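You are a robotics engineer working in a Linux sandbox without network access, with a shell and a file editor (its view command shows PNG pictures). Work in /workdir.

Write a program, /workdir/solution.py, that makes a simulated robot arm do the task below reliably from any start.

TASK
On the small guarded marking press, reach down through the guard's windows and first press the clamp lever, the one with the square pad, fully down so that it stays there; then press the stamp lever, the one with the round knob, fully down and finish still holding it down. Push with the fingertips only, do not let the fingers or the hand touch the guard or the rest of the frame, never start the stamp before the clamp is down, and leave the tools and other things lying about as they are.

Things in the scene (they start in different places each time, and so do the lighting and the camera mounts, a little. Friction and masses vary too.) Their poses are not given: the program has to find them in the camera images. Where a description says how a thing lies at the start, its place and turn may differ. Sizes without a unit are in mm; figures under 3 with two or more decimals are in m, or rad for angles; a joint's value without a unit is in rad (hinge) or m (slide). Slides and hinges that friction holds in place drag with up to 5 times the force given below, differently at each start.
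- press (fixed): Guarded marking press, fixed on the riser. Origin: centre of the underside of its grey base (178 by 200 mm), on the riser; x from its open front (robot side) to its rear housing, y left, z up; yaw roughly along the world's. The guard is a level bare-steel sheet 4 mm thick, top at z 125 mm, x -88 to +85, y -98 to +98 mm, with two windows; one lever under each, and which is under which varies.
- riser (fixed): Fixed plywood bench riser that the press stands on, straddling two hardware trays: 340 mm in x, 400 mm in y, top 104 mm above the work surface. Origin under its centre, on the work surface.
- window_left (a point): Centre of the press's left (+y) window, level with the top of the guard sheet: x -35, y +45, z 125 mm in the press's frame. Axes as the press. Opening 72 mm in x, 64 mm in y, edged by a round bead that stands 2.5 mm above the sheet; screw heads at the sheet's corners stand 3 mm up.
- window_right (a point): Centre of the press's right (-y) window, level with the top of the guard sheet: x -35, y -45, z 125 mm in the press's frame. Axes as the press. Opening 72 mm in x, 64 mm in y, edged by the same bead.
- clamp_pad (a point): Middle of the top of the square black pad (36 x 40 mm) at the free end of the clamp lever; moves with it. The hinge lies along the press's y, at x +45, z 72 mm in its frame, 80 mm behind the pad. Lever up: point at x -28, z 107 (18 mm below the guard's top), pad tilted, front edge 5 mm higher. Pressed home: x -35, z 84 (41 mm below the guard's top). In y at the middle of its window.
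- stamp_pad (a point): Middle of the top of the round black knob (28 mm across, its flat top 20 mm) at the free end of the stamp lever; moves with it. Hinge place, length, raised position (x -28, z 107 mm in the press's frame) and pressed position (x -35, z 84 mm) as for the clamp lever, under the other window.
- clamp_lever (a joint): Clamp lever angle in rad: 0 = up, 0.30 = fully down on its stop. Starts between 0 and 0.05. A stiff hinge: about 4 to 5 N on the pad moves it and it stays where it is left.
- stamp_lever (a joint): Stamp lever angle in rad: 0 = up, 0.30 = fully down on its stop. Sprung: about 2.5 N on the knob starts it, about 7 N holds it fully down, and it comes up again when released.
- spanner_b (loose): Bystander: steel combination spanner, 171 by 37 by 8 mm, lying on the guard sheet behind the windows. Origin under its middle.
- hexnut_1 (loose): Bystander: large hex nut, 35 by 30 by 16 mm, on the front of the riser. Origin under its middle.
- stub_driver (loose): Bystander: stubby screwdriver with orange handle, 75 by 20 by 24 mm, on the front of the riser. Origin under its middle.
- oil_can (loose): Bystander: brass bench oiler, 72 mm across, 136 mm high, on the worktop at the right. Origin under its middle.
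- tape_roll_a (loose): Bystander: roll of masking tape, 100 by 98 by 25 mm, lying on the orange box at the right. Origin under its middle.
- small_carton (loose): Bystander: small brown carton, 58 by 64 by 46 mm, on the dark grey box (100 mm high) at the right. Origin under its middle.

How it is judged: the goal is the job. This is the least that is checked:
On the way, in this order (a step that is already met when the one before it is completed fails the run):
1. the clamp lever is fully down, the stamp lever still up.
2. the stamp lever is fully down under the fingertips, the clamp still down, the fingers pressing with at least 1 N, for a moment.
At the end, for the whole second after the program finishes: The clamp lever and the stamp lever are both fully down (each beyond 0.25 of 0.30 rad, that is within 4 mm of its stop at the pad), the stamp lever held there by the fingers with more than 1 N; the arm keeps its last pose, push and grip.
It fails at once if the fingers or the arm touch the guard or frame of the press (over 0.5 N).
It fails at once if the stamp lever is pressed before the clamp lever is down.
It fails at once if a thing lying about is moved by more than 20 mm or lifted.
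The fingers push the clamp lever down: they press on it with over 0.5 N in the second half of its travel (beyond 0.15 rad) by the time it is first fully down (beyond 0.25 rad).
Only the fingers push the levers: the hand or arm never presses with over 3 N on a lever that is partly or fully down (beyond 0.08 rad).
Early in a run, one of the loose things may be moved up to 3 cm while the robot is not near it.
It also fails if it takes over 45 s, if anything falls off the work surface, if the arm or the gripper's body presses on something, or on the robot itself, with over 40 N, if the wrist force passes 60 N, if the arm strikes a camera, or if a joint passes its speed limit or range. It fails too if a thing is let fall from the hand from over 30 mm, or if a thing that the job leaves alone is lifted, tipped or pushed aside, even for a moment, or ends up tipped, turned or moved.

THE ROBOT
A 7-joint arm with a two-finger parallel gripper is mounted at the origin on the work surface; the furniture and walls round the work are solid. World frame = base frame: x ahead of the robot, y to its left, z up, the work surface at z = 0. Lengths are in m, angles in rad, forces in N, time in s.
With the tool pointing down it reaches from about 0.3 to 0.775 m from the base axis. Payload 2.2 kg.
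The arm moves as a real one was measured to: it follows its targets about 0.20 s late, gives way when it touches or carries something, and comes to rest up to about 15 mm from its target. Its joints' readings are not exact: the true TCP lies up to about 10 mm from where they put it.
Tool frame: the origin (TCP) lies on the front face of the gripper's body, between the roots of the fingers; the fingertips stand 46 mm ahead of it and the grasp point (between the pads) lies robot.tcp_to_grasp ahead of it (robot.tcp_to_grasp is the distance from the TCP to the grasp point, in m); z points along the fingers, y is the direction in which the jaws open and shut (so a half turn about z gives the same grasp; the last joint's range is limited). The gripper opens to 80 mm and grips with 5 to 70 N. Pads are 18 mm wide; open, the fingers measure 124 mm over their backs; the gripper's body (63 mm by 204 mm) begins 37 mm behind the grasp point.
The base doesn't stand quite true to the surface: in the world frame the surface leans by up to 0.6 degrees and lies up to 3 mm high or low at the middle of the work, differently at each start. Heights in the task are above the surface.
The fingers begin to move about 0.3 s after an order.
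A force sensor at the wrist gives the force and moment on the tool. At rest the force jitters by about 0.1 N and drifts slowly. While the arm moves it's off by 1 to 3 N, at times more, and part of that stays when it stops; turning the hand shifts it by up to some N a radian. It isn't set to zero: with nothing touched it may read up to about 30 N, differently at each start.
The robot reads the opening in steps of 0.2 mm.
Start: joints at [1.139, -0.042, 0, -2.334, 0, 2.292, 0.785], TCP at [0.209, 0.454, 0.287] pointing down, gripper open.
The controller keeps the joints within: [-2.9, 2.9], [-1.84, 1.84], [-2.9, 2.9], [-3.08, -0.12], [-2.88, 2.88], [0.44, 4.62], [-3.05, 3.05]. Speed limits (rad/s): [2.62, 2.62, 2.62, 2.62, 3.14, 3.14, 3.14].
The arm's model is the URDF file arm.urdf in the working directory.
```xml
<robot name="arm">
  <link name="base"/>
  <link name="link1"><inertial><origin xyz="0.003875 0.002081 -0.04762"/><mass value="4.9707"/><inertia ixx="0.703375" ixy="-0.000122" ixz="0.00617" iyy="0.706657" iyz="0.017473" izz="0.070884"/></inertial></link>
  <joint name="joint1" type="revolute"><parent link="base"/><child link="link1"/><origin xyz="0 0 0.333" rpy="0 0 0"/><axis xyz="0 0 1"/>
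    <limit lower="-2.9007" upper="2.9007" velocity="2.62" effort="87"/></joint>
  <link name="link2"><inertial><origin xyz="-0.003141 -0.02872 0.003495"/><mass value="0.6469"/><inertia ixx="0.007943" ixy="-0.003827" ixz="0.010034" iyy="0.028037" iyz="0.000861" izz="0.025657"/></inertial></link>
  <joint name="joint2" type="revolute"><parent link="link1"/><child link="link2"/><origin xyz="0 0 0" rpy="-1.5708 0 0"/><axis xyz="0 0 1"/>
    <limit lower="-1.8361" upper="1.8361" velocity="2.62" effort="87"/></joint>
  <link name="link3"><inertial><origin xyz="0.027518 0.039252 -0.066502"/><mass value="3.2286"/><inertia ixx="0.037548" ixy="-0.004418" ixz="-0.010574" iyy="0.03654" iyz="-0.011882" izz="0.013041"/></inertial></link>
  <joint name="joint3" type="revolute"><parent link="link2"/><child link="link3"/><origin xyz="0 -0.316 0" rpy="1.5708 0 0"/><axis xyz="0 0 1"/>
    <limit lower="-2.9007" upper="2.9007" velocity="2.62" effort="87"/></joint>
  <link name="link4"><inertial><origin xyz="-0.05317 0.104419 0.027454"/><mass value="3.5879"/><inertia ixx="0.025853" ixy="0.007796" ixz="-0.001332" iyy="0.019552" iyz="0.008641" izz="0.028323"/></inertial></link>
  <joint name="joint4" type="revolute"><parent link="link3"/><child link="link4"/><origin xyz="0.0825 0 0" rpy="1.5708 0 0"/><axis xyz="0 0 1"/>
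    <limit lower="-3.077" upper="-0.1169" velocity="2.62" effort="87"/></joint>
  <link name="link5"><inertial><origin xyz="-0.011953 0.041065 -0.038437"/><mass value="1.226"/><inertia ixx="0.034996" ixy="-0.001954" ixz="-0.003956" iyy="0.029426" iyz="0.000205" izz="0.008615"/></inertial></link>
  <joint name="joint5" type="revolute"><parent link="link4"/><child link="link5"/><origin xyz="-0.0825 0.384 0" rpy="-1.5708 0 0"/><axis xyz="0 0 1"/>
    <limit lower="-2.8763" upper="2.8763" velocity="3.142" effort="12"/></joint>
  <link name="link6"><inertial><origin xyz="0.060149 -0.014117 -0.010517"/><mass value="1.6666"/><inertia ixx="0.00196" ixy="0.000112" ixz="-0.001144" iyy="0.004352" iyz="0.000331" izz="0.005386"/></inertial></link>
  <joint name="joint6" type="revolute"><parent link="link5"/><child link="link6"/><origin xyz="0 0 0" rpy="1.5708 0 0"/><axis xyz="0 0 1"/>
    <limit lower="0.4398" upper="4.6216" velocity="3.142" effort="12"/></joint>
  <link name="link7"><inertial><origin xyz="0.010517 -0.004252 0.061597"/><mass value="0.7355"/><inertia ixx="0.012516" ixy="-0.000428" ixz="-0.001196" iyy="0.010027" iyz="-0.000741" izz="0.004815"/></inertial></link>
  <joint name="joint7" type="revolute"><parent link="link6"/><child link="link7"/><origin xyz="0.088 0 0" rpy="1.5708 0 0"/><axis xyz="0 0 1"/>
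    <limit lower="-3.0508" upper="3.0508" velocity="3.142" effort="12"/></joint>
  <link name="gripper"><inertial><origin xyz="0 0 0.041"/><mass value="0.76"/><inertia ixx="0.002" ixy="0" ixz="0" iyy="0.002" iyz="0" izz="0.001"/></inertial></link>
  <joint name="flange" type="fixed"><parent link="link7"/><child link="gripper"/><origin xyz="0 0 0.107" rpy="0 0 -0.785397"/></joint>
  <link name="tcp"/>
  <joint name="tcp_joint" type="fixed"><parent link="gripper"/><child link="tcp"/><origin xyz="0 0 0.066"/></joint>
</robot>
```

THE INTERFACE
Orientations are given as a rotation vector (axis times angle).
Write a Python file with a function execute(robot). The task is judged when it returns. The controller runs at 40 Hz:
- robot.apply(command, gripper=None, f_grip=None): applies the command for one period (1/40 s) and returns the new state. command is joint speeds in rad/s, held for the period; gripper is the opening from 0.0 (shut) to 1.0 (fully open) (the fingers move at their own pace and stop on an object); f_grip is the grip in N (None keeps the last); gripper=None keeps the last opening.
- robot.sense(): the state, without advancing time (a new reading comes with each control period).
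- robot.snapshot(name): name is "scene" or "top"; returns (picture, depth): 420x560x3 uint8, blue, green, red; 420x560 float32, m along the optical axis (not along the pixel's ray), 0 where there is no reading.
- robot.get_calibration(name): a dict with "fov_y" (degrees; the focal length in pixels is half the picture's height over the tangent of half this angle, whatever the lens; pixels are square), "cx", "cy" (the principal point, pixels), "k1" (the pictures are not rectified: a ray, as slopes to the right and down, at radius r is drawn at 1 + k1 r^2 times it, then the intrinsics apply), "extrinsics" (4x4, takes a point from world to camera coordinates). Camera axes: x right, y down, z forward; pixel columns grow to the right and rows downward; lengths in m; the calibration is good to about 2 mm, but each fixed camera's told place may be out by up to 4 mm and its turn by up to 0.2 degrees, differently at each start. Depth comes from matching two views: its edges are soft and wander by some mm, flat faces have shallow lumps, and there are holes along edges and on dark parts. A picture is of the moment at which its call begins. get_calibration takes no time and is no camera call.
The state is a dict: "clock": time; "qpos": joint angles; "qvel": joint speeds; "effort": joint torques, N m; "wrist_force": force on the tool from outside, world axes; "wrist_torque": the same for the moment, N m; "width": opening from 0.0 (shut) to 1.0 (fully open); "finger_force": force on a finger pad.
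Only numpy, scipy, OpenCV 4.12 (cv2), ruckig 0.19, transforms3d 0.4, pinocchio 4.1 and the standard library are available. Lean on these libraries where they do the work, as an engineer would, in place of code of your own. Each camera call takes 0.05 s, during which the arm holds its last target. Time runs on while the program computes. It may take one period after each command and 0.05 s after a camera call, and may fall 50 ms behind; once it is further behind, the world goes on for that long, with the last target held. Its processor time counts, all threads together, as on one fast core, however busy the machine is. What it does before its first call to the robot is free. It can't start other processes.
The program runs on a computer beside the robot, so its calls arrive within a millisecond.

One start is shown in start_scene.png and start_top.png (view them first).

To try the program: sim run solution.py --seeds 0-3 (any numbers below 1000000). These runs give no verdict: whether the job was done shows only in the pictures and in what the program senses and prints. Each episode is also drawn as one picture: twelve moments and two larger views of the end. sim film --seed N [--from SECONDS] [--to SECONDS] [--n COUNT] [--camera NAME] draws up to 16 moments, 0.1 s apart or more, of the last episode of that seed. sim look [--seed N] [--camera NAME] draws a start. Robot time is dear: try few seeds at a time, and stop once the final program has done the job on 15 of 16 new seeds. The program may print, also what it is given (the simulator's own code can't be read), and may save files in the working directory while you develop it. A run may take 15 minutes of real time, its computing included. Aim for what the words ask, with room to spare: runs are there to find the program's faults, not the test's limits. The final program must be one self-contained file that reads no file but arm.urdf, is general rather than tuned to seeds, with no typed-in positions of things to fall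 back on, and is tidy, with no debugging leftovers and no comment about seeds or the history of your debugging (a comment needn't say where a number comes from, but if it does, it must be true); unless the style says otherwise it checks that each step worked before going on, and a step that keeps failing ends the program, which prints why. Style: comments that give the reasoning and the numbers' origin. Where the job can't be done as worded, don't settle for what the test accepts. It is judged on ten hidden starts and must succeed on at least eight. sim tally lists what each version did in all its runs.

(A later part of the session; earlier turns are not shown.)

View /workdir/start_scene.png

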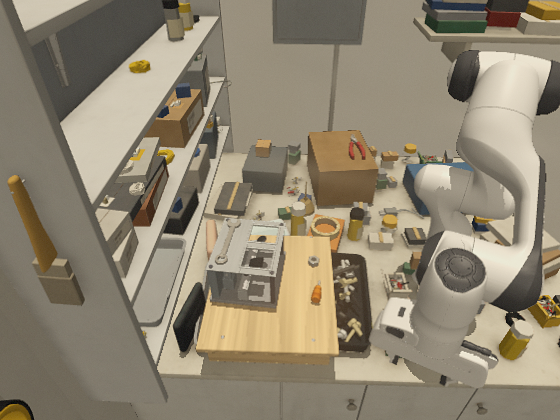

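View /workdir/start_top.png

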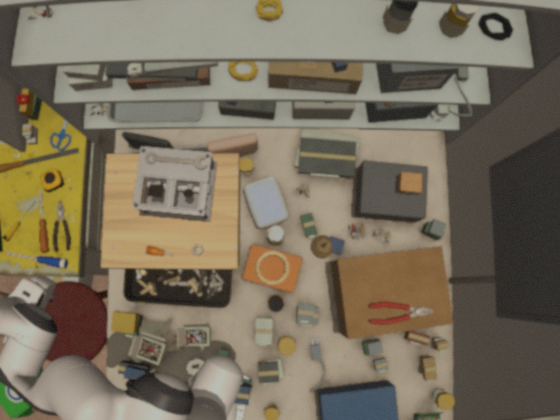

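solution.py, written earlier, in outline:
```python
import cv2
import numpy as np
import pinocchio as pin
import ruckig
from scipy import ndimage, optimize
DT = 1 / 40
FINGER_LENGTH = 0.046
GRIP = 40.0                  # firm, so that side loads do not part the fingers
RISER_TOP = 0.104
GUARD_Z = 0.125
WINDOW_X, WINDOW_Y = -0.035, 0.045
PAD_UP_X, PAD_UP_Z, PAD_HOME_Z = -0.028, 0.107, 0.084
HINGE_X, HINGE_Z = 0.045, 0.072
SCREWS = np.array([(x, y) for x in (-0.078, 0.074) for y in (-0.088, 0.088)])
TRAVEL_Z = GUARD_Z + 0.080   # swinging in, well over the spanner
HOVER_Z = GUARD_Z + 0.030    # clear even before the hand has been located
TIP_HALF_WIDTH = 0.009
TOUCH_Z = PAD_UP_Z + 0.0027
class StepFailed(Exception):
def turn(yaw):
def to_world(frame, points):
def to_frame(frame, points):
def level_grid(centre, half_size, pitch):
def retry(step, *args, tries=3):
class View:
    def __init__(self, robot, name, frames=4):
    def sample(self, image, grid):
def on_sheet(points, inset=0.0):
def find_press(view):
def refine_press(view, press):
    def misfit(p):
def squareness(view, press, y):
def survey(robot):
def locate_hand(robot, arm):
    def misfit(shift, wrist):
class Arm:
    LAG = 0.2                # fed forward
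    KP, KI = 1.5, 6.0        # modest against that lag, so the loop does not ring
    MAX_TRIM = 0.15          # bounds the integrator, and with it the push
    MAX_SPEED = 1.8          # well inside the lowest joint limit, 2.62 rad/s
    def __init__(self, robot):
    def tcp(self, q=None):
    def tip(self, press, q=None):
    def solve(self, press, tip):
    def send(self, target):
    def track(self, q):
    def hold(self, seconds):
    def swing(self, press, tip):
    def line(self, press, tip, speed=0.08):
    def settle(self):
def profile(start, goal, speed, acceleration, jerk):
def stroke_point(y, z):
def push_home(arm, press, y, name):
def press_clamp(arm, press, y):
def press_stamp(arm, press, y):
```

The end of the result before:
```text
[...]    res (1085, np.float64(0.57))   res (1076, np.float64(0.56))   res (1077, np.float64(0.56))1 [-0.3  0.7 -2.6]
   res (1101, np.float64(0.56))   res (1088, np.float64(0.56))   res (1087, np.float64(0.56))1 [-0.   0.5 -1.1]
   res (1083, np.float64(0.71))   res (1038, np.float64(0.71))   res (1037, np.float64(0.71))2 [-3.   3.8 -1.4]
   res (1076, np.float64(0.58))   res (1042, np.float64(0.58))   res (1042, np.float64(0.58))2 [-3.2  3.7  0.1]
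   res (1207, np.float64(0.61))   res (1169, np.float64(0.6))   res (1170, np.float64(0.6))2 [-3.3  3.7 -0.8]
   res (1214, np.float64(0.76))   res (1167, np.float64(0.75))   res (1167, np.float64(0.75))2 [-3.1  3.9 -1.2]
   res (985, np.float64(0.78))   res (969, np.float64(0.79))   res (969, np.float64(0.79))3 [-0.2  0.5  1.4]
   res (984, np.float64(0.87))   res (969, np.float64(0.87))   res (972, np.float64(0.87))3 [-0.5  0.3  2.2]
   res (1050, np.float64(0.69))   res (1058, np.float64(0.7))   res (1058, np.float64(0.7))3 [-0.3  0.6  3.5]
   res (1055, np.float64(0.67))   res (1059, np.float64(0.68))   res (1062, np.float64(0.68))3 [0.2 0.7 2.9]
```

```bash
cd /workdir; cat > an.py <<'E'
import sys,glob,os,pickle
from solution import *
np.set_printoptions(precision=1,suppress=True,linewidth=200)
class F:
    def sense(s): return {'qpos':np.zeros(7)}
A=Arm(F()); N=int(sys.argv[1]); tiles=[]
for f in sorted(glob.glob('d/r*.pk'),key=os.path.getmtime)[-N:]:
    G=pickle.load(open(f,'rb')); im=np.full((400,480,3),255,'u1')
    X=lambda z:int((120-z)*10); Y=lambda f:int(380-f*9)
    for z in range(75,121,5): cv2.line(im,(X(z),0),(X(z),400),(225,)*3); cv2.putText(im,str(z),(X(z),396),0,.35,(0,0,0))
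    for v in range(0,41,5): cv2.line(im,(0,Y(v)),(480,Y(v)),(225,)*3); cv2.putText(im,str(v),(0,Y(v)),0,.35,(0,0,0))
    cv2.putText(im,f,(100,14),0,.5,(0,0,0))
    for k,(a,b,P,y,r) in enumerate(G['ph']):
        P=pin.SE3(P); S=[s for _,s in G['log'][a:(b+20 if k==0 else None)]]
        tip=np.array([A.tip(P,s['qpos']) for s in S]); Fo=np.array([s['wrist_force'] for s in S]); i0=np.argmax(tip[:,2]<.1165)-3; Fo=(Fo-Fo[i0-8:i0].mean(0))@P.rotation
        e=np.array([t-stroke_point(y,t[2]) for t in tip])[i0:]*1e3
        tilt=np.array([np.degrees(np.arccos(-A.tcp(s['qpos']).rotation[2,2])) for s in S])[i0:]
        print(f,k,'t %.1f'%S[b-a-1]['clock'],'zmin %.1f zend %.1f'%(tip[:,2].min()*1e3,tip[-1,2]*1e3),'xyerr',abs(e).max(0)[:2],'tilt %.2f'%tilt.max(),'Fmax',abs(Fo[i0:]).max(0),'Fend %.1f'%Fo[-1,2],'lastsec min %.1f'%Fo[-40:,2].min() if k else '','w %.3f'%max(s['width'] for s in S))
        cv2.polylines(im,[np.array([(X(t*1e3),Y(v)) for t,v in zip(tip[:,2],Fo[:,2])])],False,[(255,0,0),(0,0,255)][k>0])
    tiles.append(im)
while len(tiles)%min(N,4): tiles.append(im*0)
cv2.imwrite('v.png',np.vstack([np.hstack(tiles[i:i+4]) for i in range(0,len(tiles),4)]))
E
cat solution.py tail.py > dbg.py; sim run dbg.py --seeds 1-2; python3 an.py 2
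```

View /workdir/v.png

```text
seed 1: ran (25.39 s, 0.44 s of it while the program computed)
  peaks (forces smoothed over 0.04 s; joint_speed as a share of its limit): {'wrist_N': 20.69, 'joint_speed': 0.34}
  printed:
    sq 0.41 sq 0.82 press [518.5 141.5  99. ] -14.8 -0.045
    hand [1.1 0.3 0.6]
    Clamp down; stamp held on its stop with 11.9 N.
    key 0.135009
seed 2: ran (28.5 s, 0.42 s of it while the program computed)
  peaks (forces smoothed over 0.04 s; joint_speed as a share of its limit): {'wrist_N': 40.56, 'joint_speed': 0.34}
  printed:
    sq 0.34 sq 0.73 press [532.1 197.1  99.4] -4.6 -0.045
    hand [-2.8  3.8 -0.4]
    Clamp down; stamp held on its stop with 37.6 N.
    key 0.121585
seed 1 drawn, picture: /workdir/pics/film_12_1.png
seed 2 drawn, picture: /workdir/pics/film_12_2.png
2 run
d/r0.135009.pk 0 t 11.0 zmin 94.1 zend 94.1 xyerr [2.1 1. ] tilt 0.39 Fmax [10.2  3.8 17.8] Fend 15.9  w 0.006
d/r0.135009.pk 1 t 22.1 zmin 94.0 zend 94.0 xyerr [3.1 6.1] tilt 0.45 Fmax [ 8.5  4.6 13.7] Fend 13.6 lastsec min 13.4 w 0.006
d/r0.121585.pk 0 t 13.4 zmin 94.5 zend 94.6 xyerr [2.8 0.9] tilt 0.46 Fmax [ 6.7  2.2 13.1] Fend 9.8  w 0.006
d/r0.121585.pk 1 t 25.2 zmin 93.5 zend 93.5 xyerr [ 5.8 10.9] tilt 0.80 Fmax [ 8.6  6.2 39.3] Fend 39.1 lastsec min 39.0 w 0.006
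```

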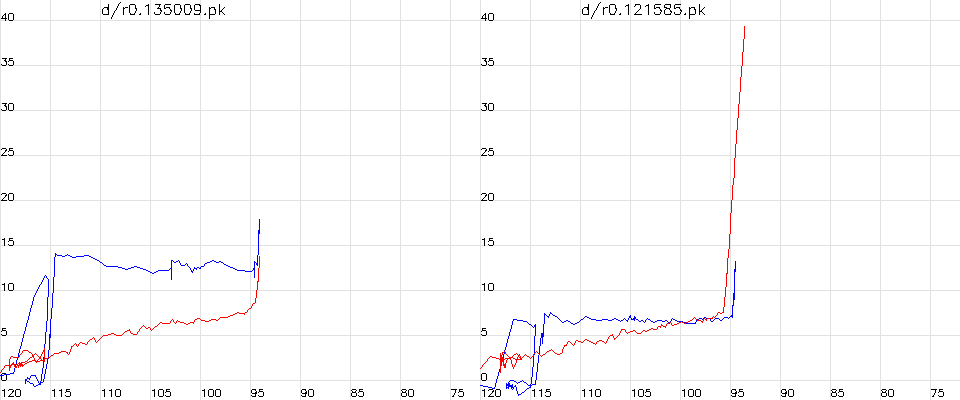

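```bash
cd /workdir; cat > lg.py <<'E'
import sys,pickle
from solution import *
np.set_printoptions(precision=1,suppress=True,linewidth=200)
class F:
    def sense(s): return {'qpos':np.zeros(7)}
A=Arm(F()); G=pickle.load(open(f'd/r{sys.argv[1]}.pk','rb')); P=pin.SE3(G['ph'][0][2])
qc=G['log'][0][1]['qpos']+np.cumsum([c for c,s in G['log']],0)/40
for k,(c,s) in enumerate(G['log']):
    if k%int(sys.argv[4])==0 and float(sys.argv[2])<s['clock']<float(sys.argv[3]): print('%.2f'%s['clock'],A.tip(P,s['qpos'])*1e3,s['wrist_force']@P.rotation,(s['wrist_torque']@P.rotation*100).round(),((qc[k]-s['qpos'])*1e3).round())
E
python3 lg.py 0.121585 4 29 6
```

View /workdir/pics/film_12_2.png

```text
4.08 [-34.2 -39.5 185.2] [-0.  -3.8 -8.1] [17. -4. -1.] [  4.  35.   0. -28.  -0.  74. -13.]
4.23 [-35.1 -35.7 166. ] [-1.7 -1.4 -9. ] [26.  0. -0.] [ -5.   7. -25.  -5.  -0.  33. -19.]
4.38 [-29.2 -43.5 159.3] [-1.7 -3.3 -8.9] [ 8. -9. -2.] [ -7. -14.  13. -29.  -0.  49. -20.]
4.53 [-27.3 -44.1 158.2] [-1.1 -3.3 -7.3] [  7. -15.  -1.] [ -0.  -9.  27. -36.  -0.  32.   1.]
4.68 [-34.5 -37.4 152.9] [-1.7 -2.  -7.8] [25.  3. -1.] [ -0. -11. -15.  -6.  -0.  20.   5.]
4.83 [-32.5 -40.2 152.9] [-0.2 -1.3 -8.2] [19. -3. -1.] [ -2. -10. -13.   5.  -0.  10.   9.]
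4.98 [-28.  -46.4 154.7] [-0.5 -3.8 -8.9] [  6. -10.  -2.] [ 0. -9. 27.  0. -0. -4. 13.]
5.13 [-30.1 -40.6 154.8] [-1.1 -3.4 -8.7] [16. -4. -1.] [  2.  -9.   8.   0.  -0. -10.  17.]
5.28 [-31.8 -36.6 154.8] [-1.2 -1.9 -8.1] [23.  0. -0.] [ -0.  -8. -22.   2.  -0. -15.  14.]
5.43 [-28.9 -43.7 154.8] [-0.9 -2.5 -7.9] [ 9. -7. -1.] [ -0.  -8.   7.   3.  -0. -20.  10.]
5.58 [-29.2 -44.7 154.6] [-1.7 -2.4 -7.6] [ 7. -7. -2.] [  1.  -7.  24.   5.  -0. -19.  10.]
5.73 [-32.2 -37.7 154.5] [-0.6 -2.3 -7.9] [25. -0. -0.] [  1.  -6. -12.   6.  -0. -18.  10.]
5.88 [-31.3 -39.9 154.5] [-0.3 -3.6 -7.9] [18. -3. -0.] [ -0.  -6. -12.   8.  -0. -20.  11.]
6.03 [-29.2 -45.4 154.5] [-0.7 -3.3 -7.8] [  4. -10.  -1.] [ -0.  -5.  21.   9.  -0. -21.  11.]
6.18 [-30.9 -41.5 154.4] [-1.  -1.9 -8.1] [15. -4. -1.] [  0.  -4.   9.  10.  -0. -21.  11.]
6.33 [-32.1 -38.4 154.4] [-0.8 -2.2 -8.4] [21. -2.  0.] [  0.  -4. -14.  12.  -0. -22.  11.]
6.48 [-30.5 -42.6 154.4] [-0.5 -2.2 -7.7] [12. -7. -1.] [ -0.  -3.   3.  13.  -0. -23.  11.]
6.63 [-30.1 -43.6 154.4] [-1.2 -3.4 -8.4] [11. -6. -2.] [ -0.  -2.  15.  15.  -0. -24.  11.]
6.78 [-31.3 -40.5 154.5] [-0.5 -2.3 -8.5] [18. -4. -0.] [ -0.  -2.   1.  15.  -0. -24.  11.]
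6.93 [-31.2 -40.3 154.7] [-0.6 -2.6 -7.7] [17. -5. -0.] [ -0.  -1.  -4.  15.  -0. -24.  12.]
7.08 [-30.7 -41.6 154.7] [-0.9 -2.6 -7.9] [14. -5. -0.] [ -0.  -1.   1.  15.  -0. -23.  12.]
7.50 [-30.7 -41.8 154.7] [-0.9 -2.6 -8. ] [16. -4. -1.] [ -1.   0.   3.  16.  -0. -23.  11.]
7.65 [-30.6 -41.8 154.8] [-1.  -2.8 -8.1] [15. -4. -1.] [-17.   8.   4.  27.  -0. -27.  -5.]
7.80 [-28.7 -44.1 156.1] [-1.6 -2.4 -7.6] [18. -3. -2.] [-17.  15.   5.  28.  -0. -25. -17.]
7.95 [-26.  -48.2 156.7] [-0.7 -3.6 -7.9] [  6. -10.  -2.] [ 11.  14.   5.  15.  -0. -15. -17.]
8.10 [-27.4 -45.6 154.1] [-0.  -2.8 -6.5] [14. -5. -1.] [ 9. 19.  1.  0. -0. 17. -8.]
8.25 [-28.9 -42.8 148.9] [-1.  -2.  -7.8] [18. -0. -1.] [ -7.  19.  -2. -23.  -0.  63.  -9.]
8.40 [-26.6 -43.9 139.7] [ 0.2 -2.4 -8.1] [ 17. -10.  -1.] [ -8.  -2.   3. -33.  -0.  45. -10.]
8.55 [-27.7 -46.1 131.2] [-0.2 -2.5 -9.1] [13. -5. -1.] [ -3. -14.   6. -23.  -0.  38. -11.]
8.70 [-26.9 -45.7 130.2] [-0.4 -2.8 -8. ] [15. -6. -1.] [ -2.   4.   7. -27.  -0.  53. -12.]
8.85 [-27.1 -45.3 126.4] [-1.1 -2.9 -7. ] [16. -8. -0.] [ -2.  25.   7. -26.  -0.  53. -13.]
9.00 [-29.9 -45.7 115.3] [-7.3 -3.3 -1. ] [  2. 122.  -0.] [ -2.   5.   4.   1.  -0.  27. -14.]
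9.15 [-29.  -45.  115.2] [-0.3 -3.7 -8.5] [13. -5. -1.] [ -1.  -5.   1.   8.  -0.  14. -15.]
9.30 [-26.9 -44.2 116.9] [-0.4 -3.  -8.1] [14. -6. -1.] [ -1.  -6.  -1.   4.  -0.  -7. -16.]
9.45 [-26.7 -44.1 117.1] [-0.9 -2.6 -8.4] [15. -4. -1.] [ -1.  -7.  -2.   4.  -0. -15. -17.]
9.60 [-26.7 -44.1 117.1] [-0.8 -2.9 -8.2] [15. -4. -1.] [ -1.  -8.  -3.   5.  -0. -22. -18.]
9.75 [-27.2 -44.3 116.9] [-0.6 -2.9 -8.2] [16. -4. -1.] [ -0.  -9.  -4.   6.  -0. -25. -18.]
9.90 [-27.5 -44.9 116.7] [-0.9 -2.7 -8. ] [15. -4. -0.] [ -0. -10.  -3.   8.  -0. -23. -18.]
10.05 [-27.4 -45.  116.7] [-0.8 -2.7 -8. ] [15. -4. -1.] [  0. -12.  -3.   9.  -0. -26. -17.]
10.20 [-27.4 -45.  117. ] [-1.  -2.9 -8.1] [15. -5. -1.] [  0. -13.  -3.   9.  -0. -27. -17.]
10.35 [-27.2 -44.9 117.3] [-0.9 -2.7 -8.3] [15. -5. -0.] [  1. -14.  -3.   5.  -0. -24. -17.]
10.50 [-27.2 -44.9 117.4] [-0.9 -2.7 -8.2] [15. -5. -0.] [  1. -14.  -3.   5.  -0. -24. -17.]
10.65 [-27.2 -44.9 117.4] [-0.8 -2.7 -8.3] [16. -5. -1.] [  1. -14.  -3.   5.  -0. -24. -17.]
10.80 [-27.2 -44.9 117.4] [-0.9 -2.7 -8.1] [16. -5. -1.] [  1.  -7.  -3.   0.  -0. -12. -17.]
10.95 [-27.2 -44.9 117.4] [-0.8 -2.8 -8.1] [16. -5. -0.] [  1.   1.  -3.  -5.  -0.   1. -17.]
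11.10 [-27.4 -45.  116.2] [-1.5 -2.6 -7.9] [15. -5. -1.] [  1.   7.  -4. -11.  -0.  17. -16.]
11.25 [-28.  -45.2 113.7] [-1.8 -2.5 -3. ] [16. 18. -1.] [  2.   2.  -4. -17.  -0.  34. -16.]
11.40 [-27.8 -45.2 113.7] [-2.6 -3.  -3. ] [ 9. 44. -1.] [  2.  11.  -4. -25.  -0.  51. -16.]
11.55 [-28.  -45.2 112.9] [-3.7 -2.2 -0. ] [24. 72. -1.] [  3.  18.  -4. -32.  -0.  60. -15.]
11.70 [-29.2 -45.2 110.1] [-2.4 -1.  -1.1] [43. 39. -2.] [  3.  25.  -4. -22.  -0.  49. -14.]
11.85 [-30.2 -45.2 106.4] [-2.3 -1.9 -0.7] [46. 48. -3.] [  2.  23.  -5. -14.  -1.  40. -12.]
12.00 [-30.6 -45.1 104.7] [-3.8 -1.5 -0.7] [41. 73. -2.] [  2.  18.  -5. -21.  -1.  53. -10.]
12.15 [-30.9 -45.1 103.8] [-4.  -1.2 -0.9] [41. 80. -1.] [  2.  21.  -5. -22.  -1.  57.  -7.]
12.30 [-31.3 -45.1 102. ] [-3.4 -1.3 -0.9] [49. 64. -2.] [  2.  26.  -5. -13.  -1.  44.  -4.]
12.45 [-31.7 -45.1 100.1] [-3.4 -1.2 -1.1] [53. 66. -2.] [  3.  24.  -5. -15.  -1.  46.  -1.]
12.60 [-32.  -45.   98.5] [-4.3 -1.7 -1.2] [51. 76. -0.] [  3.  21.  -6. -19.  -1.  53.   2.]
12.75 [-32.2 -45.   97.1] [-3.3 -1.1 -0.7] [54. 66.  1.] [  3.  23.  -6. -16.  -1.  46.   6.]
12.90 [-32.4 -45.   95.9] [-3.7 -0.9 -0.9] [58. 58.  1.] [  4.  25.  -6. -16.  -1.  44.  10.]
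13.05 [-32.6 -45.   94.7] [-3.4 -0.8 -0.6] [54. 57.  0.] [  4.  21.  -6. -16.  -1.  42.  13.]
13.20 [-32.6 -45.   94.6] [-4.4 -1.5  1.1] [44. 77.  2.] [  5.  21.  -6. -19.  -1.  45.  17.]
13.35 [-32.6 -45.   94.6] [-4.7 -1.7  2. ] [43. 82.  2.] [  5.  24.  -7. -22.  -1.  50.  20.]
13.50 [-32.7 -45.   94.5] [-5.4 -2.3  4.7] [ 31. 100.   4.] [  6.  26.  -7. -24.  -1.  53.  18.]
13.65 [-32.7 -45.   94.5] [-5.9 -2.4  5.5] [ 29. 107.   5.] [  6.  26.  -7. -24.  -1.  53.  18.]
13.80 [-32.7 -45.   94.5] [-5.9 -2.4  5.4] [ 29. 108.   5.] [  5.  21.  -7. -18.  -1.  41.  18.]
13.95 [-32.6 -45.   94.6] [-4.9 -2.1  2.2] [34. 86.  5.] [ 4. 12. -7. -3. -1. 16. 17.]
14.10 [-32.6 -44.9  94.7] [-4.  -2.  -2.1] [37. 69.  3.] [  2.   1.  -7.  14.  -1. -13.  15.]
14.25 [-31.6 -45.2  95.5] [-1.4 -2.4 -8.5] [16.  1. -1.] [ -0. -10.  -5.  27.  -1. -34.  13.]
14.40 [-27.1 -45.9  99.8] [-0.1 -3.6 -8.6] [11. -8. -1.] [ -1. -16.   9.   4.  -1. -29.  12.]
14.55 [-26.8 -45.3 101. ] [-1.4 -2.8 -8.8] [12. -3. -2.] [ -2. -24.  12. -13.  -1. -20.  11.]
14.70 [-28.3 -44.2 100.6] [-0.7 -2.4 -7.8] [16. -4. -1.] [ -4. -31.   7. -17.  -1. -16.  10.]
14.85 [-28.4 -44.  100.8] [-0.8 -2.4 -8.5] [17. -5. -1.] [ -5. -38.   7. -21.  -1. -20.   9.]
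15.00 [-29.  -44.2 102. ] [-1.  -2.6 -8.1] [16. -5. -1.] [ -6. -37.   7. -25.  -1. -13.   9.]
15.15 [-29.3 -44.3 103. ] [-0.9 -2.3 -7.8] [17. -5. -1.] [ -7. -32.   8. -28.  -1.  -7.   8.]
15.30 [-30.4 -44.7 102.1] [-1.  -2.4 -8. ] [16. -4. -0.] [ -9. -32.   9. -24.  -1.  -6.   7.]
15.45 [-30.8 -44.9 101.7] [-0.7 -2.6 -8. ] [16. -5. -1.] [-10. -33.  10. -21.  -1.  -5.   6.]
15.60 [-30.6 -44.8 102.5] [-1.1 -2.8 -7.9] [15. -4. -1.] [-11. -31.  11. -21.  -1.  -5.   5.]
15.75 [-30.5 -44.8 103. ] [-0.9 -2.5 -8. ] [16. -4. -1.] [-11. -29.  11. -21.  -1.  -5.   5.]
15.90 [-30.5 -44.8 103. ] [-0.7 -2.4 -8.1] [14. -4. -1.] [-12. -29.  11. -21.  -1.  -6.   4.]
16.05 [-30.5 -44.8 103.1] [-0.8 -2.5 -8.2] [15. -5. -2.] [-13. -47.  12. -10.  -1. -36.   3.]
16.20 [-31.3 -45.5 107.2] [-0.8 -3.2 -9.8] [16. -4. -1.] [-14. -75.  13.  19.  -1. -89.   1.]
16.35 [-30.8 -45.7 125.7] [ 0.7 -2.9 -7. ] [15. -3. -1.] [-14. -52.  14.  26.  -1. -67.  -2.]
16.50 [-27.9 -44.7 147.6] [-0.  -3.4 -6.6] [17. -9. -1.] [-16.  -4.  15.   5.  -1. -32.  -5.]
16.65 [-30.2 -45.7 149.8] [-0.8 -2.8 -8.5] [14. -2. -1.] [-17.  -6.  16.  29.  -1. -43.  -8.]
16.80 [-29.2 -45.8 152.4] [-2.  -3.3 -9.1] [14. -2. -0.] [-16. -12.  16.  33.  -1. -40. -11.]
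16.95 [-24.6 -44.  159.9] [ 0.1 -2.6 -6.8] [ 17. -11.  -1.] [-16.  -8.  17. -19.  -1.  -8. -13.]
17.10 [-27.1 -44.6 157.4] [-0.2 -1.  -8.1] [16. -6. -1.] [-12.  -4.  16. -17.  -1.   5. -11.]
17.25 [-30.4 -44.6 153.3] [-0.2 -2.5 -8.4] [ 13. -11.  -1.] [20. 12. 11. 28. -1.  6. 19.]
17.40 [-30.5 -36.4 155.9] [-0.6 -3.5 -8. ] [ 2. -5.  0.] [62. 48. -7. 61. -1.  3. 74.]
17.55 [-30.  -15.1 159.3] [ 0.2 -1.6 -6.6] [21. -5. -1.] [ 34.  58. -14.  51.  -1.  -5.  45.]
17.70 [-30.1  -1.4 153.4] [-1.2 -1.9 -8.8] [29.  1. -0.] [ 14.  32. -20.  46.  -1. -17.  15.]
17.85 [-24.5  -1.5 150.3] [-0.9 -3.3 -8.5] [ 3. -9. -0.] [ 62.  11. -11.  56.  -1. -33.  63.]
18.00 [-23.4  13.7 158.1] [-0.5 -4.3 -7.2] [  6. -15.  -2.] [ 64.  33.  -2.  48.  -1. -41.  68.]
18.15 [-34.   38.5 160. ] [-1.2 -0.9 -8.2] [34. 10. -1.] [-16.  64.  -1.  53.  -1.  -8.  10.]
18.30 [-31.5  40.8 151.2] [-1.3 -1.8 -7.9] [20.  1. -1.] [-11.  36.   2.  64.  -1. -13.   7.]
18.45 [-20.2  39.4 150.8] [ 0.7 -2.2 -8.9] [  7. -17.  -2.] [ 30. -26.  10.   4.  -1. -15.  15.]
18.60 [-22.7  50.7 156.7] [-0.7 -2.4 -8.3] [21. -7.  0.] [  2. -32.   1. -37.  -1. -14.  16.]
18.75 [-28.4  53.  154.6] [-1.  -0.6 -7.9] [29.  2.  0.] [-31. -27.  -5. -36.  -1.  19.   5.]
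18.90 [-23.9  40.  151.4] [ 0.2 -3.7 -8.8] [ 3. -7. -2.] [  5. -14.  11. -42.  -1.  62.   0.]
19.05 [-23.2  40.  147.9] [-0.9 -3.8 -8.1] [  4. -17.  -1.] [ 30.   6.  11. -37.  -1.  49.  -2.]
19.20 [-34.3  51.7 138.3] [-2.9 -2.2 -8.2] [30.  8.  0.] [-16.  20. -12.  -7.  -1.  44.  -5.]
19.35 [-30.7  48.1 130.2] [-2.1 -1.9 -8.5] [26.  0.  0.] [-29.   9.  -3.  -4.  -1.  37.  -7.]
19.50 [-21.   35.  126.3] [ 0.9 -4.7 -8.7] [ -3. -17.  -2.] [ 26.   5.  23. -16.  -1.  31.  -5.]
19.65 [-26.9  44.7 122.2] [ 0.9 -3.8 -8. ] [12. -7. -1.] [ 24.   9.   1. -27.  -1.  57.  10.]
19.80 [-33.3  55.6 116.3] [-4.   0.6 -5. ] [78. 63. -6.] [-30.  -9. -22. -10.  -1.  12.   8.]
19.95 [-26.4  44.1 116.7] [-1.3  0.1 -6.6] [66. 28. -5.] [-19. -11.   8.  -6.  -1.   2.  -5.]
20.10 [-22.   37.6 117.9] [ 0.6 -4.7 -6.3] [-20. -31.  -0.] [23. -8. 20. -8. -1. -4. -7.]
20.25 [-27.1  46.6 117.9] [ 0.9 -3.7 -6.2] [-15. -25.   2.] [13. -8. -2. -8. -1. -9. -1.]
20.40 [-29.4  50.7 117.9] [-1.9 -0.  -5.2] [69. 35. -5.] [-16.  -9.  -8.  -8.  -1. -14.  -2.]
20.55 [-27.4  46.8 117.9] [-2.   0.1 -5.4] [75. 25. -4.] [-14.  -9.   1.  -8.  -1. -18.  -2.]
20.70 [-26.6  44.4 117.7] [-0.9 -0.  -5.9] [62.  4. -4.] [ -2.  -9.   2.  -7.  -1. -16.  -2.]
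20.85 [-26.6  44.5 117.7] [-0.7 -0.8 -5.8] [53. -5. -3.] [ -1. -10.   2.  -7.  -1. -19.  -2.]
21.00 [-26.7  44.5 117.7] [-0.1 -0.8 -6. ] [ 51. -17.  -3.] [ -0. -10.   3.  -7.  -1. -21.  -2.]
21.15 [-26.8  44.5 117.6] [ 0.2 -1.  -6.3] [ 51. -27.  -3.] [  1. -10.   3.  -7.  -1. -22.  -2.]
21.30 [-26.9  44.5 117.6] [ 0.3 -0.8 -6.4] [ 46. -32.  -2.] [  2. -10.   3.  -7.  -1. -23.  -2.]
21.45 [-27.   44.4 117.5] [ 0.6 -1.5 -6.4] [ 41. -36.  -3.] [  3. -11.   3.  -6.  -1. -23.  -2.]
21.60 [-27.1  44.4 117.5] [ 0.7 -1.6 -6.3] [ 35. -39.  -2.] [  3. -11.   3.  -6.  -1. -23.  -2.]
21.75 [-27.1  44.4 117.5] [ 0.8 -1.7 -6.4] [ 34. -40.  -2.] [  3. -11.   3.  -6.  -1. -23.  -2.]
21.90 [-27.1  44.4 117.5] [ 0.9 -1.7 -6.5] [ 35. -41.  -3.] [  4.  -7.   3.  -9.  -1. -16.  -2.]
22.05 [-27.2  44.4 117.5] [ 1.2 -2.  -6.4] [ 30. -41.  -2.] [  5.   0.   3. -12.  -1.  -5.  -2.]
22.20 [-27.4  44.5 116.8] [ 0.3 -2.2 -5.4] [ 24. -30.  -1.] [  5.   7.   3. -17.  -1.   8.  -2.]
22.35 [-28.4  44.5 113.8] [ 0.5 -1.9 -5.4] [ 27. -25.  -0.] [  4.   5.   3. -20.  -1.  25.  -2.]
22.50 [-28.9  44.6 111.8] [-1.1 -2.6 -4.9] [22.  2. -1.] [  3.   1.   2. -25.  -1.  42.  -3.]
22.65 [-29.1  44.6 110.9] [-2.3 -3.  -3.8] [17. 31. -1.] [  2.   8.   1. -24.  -1.  48.  -3.]
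22.80 [-29.7  44.6 109.1] [-2.4 -2.9 -3.7] [20. 26. -1.] [  4.  11.  -0. -20.  -1.  44.  -0.]
22.95 [-30.2  44.7 107.5] [-2.4 -2.4 -3.9] [19. 35. -1.] [  4.  15.  -1. -15.  -1.  41.   2.]
23.10 [-30.5  44.7 106.1] [-3.1 -2.8 -2.8] [14. 51. -1.] [  5.  16.  -1. -18.  -1.  50.   4.]
23.25 [-31.   44.7 104.3] [-3.2 -2.9 -2.7] [12. 58. -1.] [  5.  18.  -2. -16.  -1.  49.   7.]
23.40 [-31.4  44.8 102.6] [-3.5 -2.3 -2.4] [12. 61. -1.] [  6.  19.  -3. -12.  -1.  45.  10.]
23.55 [-31.6  44.8 101.4] [-3.8 -3.2 -2.1] [10. 68. -1.] [  7.  21.  -4. -15.  -1.  51.  14.]
23.70 [-31.9  44.8  99.8] [-3.6 -3.  -1.5] [ 9. 67. -0.] [  8.  22.  -4. -14.  -1.  51.  18.]
23.85 [-32.2  44.9  98. ] [-3.7 -3.5 -1.3] [ 9. 65. -0.] [  8.  22.  -5. -11.  -1.  46.  22.]
24.00 [-32.4  44.9  96.9] [-4.  -3.6 -1.1] [ 3. 66.  1.] [ 10.  23.  -6. -14.  -1.  50.  21.]
24.15 [-32.6  44.9  95.9] [-3.5 -3.2 -0.5] [-0. 58.  2.] [ 11.  27.  -6. -15.  -1.  51.  21.]
24.30 [-32.7  45.   95.3] [-5.1 -4.7  3.6] [-29.  91.   2.] [ 13.  32.  -7. -16.  -1.  53.  22.]
24.45 [-32.7  45.   95.2] [-4.8 -5.1  6. ] [-34.  86.   3.] [ 15.  40.  -8. -22.  -1.  64.  22.]
24.60 [-32.8  45.   94.9] [-6.  -6.3 10.9] [-61. 112.   3.] [ 17.  50.  -8. -26.  -1.  73.  23.]
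24.75 [-32.9  45.   94.6] [-7.  -7.4 15.6] [-84. 133.   5.] [ 19.  62.  -9. -31.  -1.  84.  24.]
24.90 [-33.   45.   94.3] [-7.1 -7.8 20.1] [-98. 136.   5.] [ 21.  77. -10. -32.  -1.  90.  24.]
25.05 [-33.1  45.   94. ] [-7.4 -8.6 24.4] [-110.  139.    4.] [ 22.  93.  -9. -31.  -1.  94.  25.]
25.20 [-33.2  45.   93.7] [-7.8 -9.3 28.9] [-128.  151.    5.] [ 21. 108.  -7. -33.  -1. 104.  26.]
25.35 [-33.3  45.   93.5] [-8.2 -9.9 30.8] [-133.  153.    4.] [ 21. 109.  -7. -31.  -1. 101.  26.]
25.50 [-33.3  45.   93.5] [-8.3 -9.7 31.2] [-134.  153.    5.] [ 21. 109.  -7. -30.  -1.  99.  26.]
25.65 [-33.3  45.   93.5] [-8.2 -9.7 31.2] [-134.  154.    5.] [ 21. 109.  -7. -30.  -1.  99.  26.]
25.80 [-33.3  45.   93.5] [-8.1 -9.8 31.3] [-134.  154.    5.] [ 21. 109.  -7. -30.  -1.  99.  26.]
25.95 [-33.3  45.   93.5] [-8.1 -9.6 31.1] [-133.  154.    5.] [ 21. 109.  -7. -30.  -1.  99.  26.]
26.10 [-33.3  45.   93.5] [-8.1 -9.8 31.2] [-133.  153.    5.] [ 21. 109.  -7. -30.  -1.  99.  26.]
26.25 [-33.3  45.   93.5] [-8.1 -9.8 31.2] [-133.  154.    5.] [ 21. 109.  -7. -30.  -1.  99.  26.]
26.40 [-33.3  45.   93.5] [-8.2 -9.8 31.2] [-134.  154.    4.] [ 21. 109.  -7. -30.  -1.  99.  26.]
26.55 [-33.3  45.   93.5] [-8.1 -9.8 31.1] [-133.  153.    5.] [ 21. 109.  -7. -30.  -1.  99.  26.]
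26.70 [-33.3  45.   93.5] [-8.1 -9.8 31. ] [-134.  153.    5.] [ 21. 109.  -7. -30.  -1.  99.  26.]
26.85 [-33.3  45.   93.5] [-7.8 -9.8 31.2] [-134.  154.    5.] [ 21. 109.  -7. -30.  -1.  99.  26.]
27.00 [-33.3  45.   93.5] [-8.1 -9.9 31.1] [-133.  153.    5.] [ 21. 109.  -7. -30.  -1.  99.  26.]
27.15 [-33.3  45.   93.5] [-8.1 -9.8 31.1] [-133.  154.    5.] [ 21. 109.  -7. -30.  -1.  99.  26.]
```

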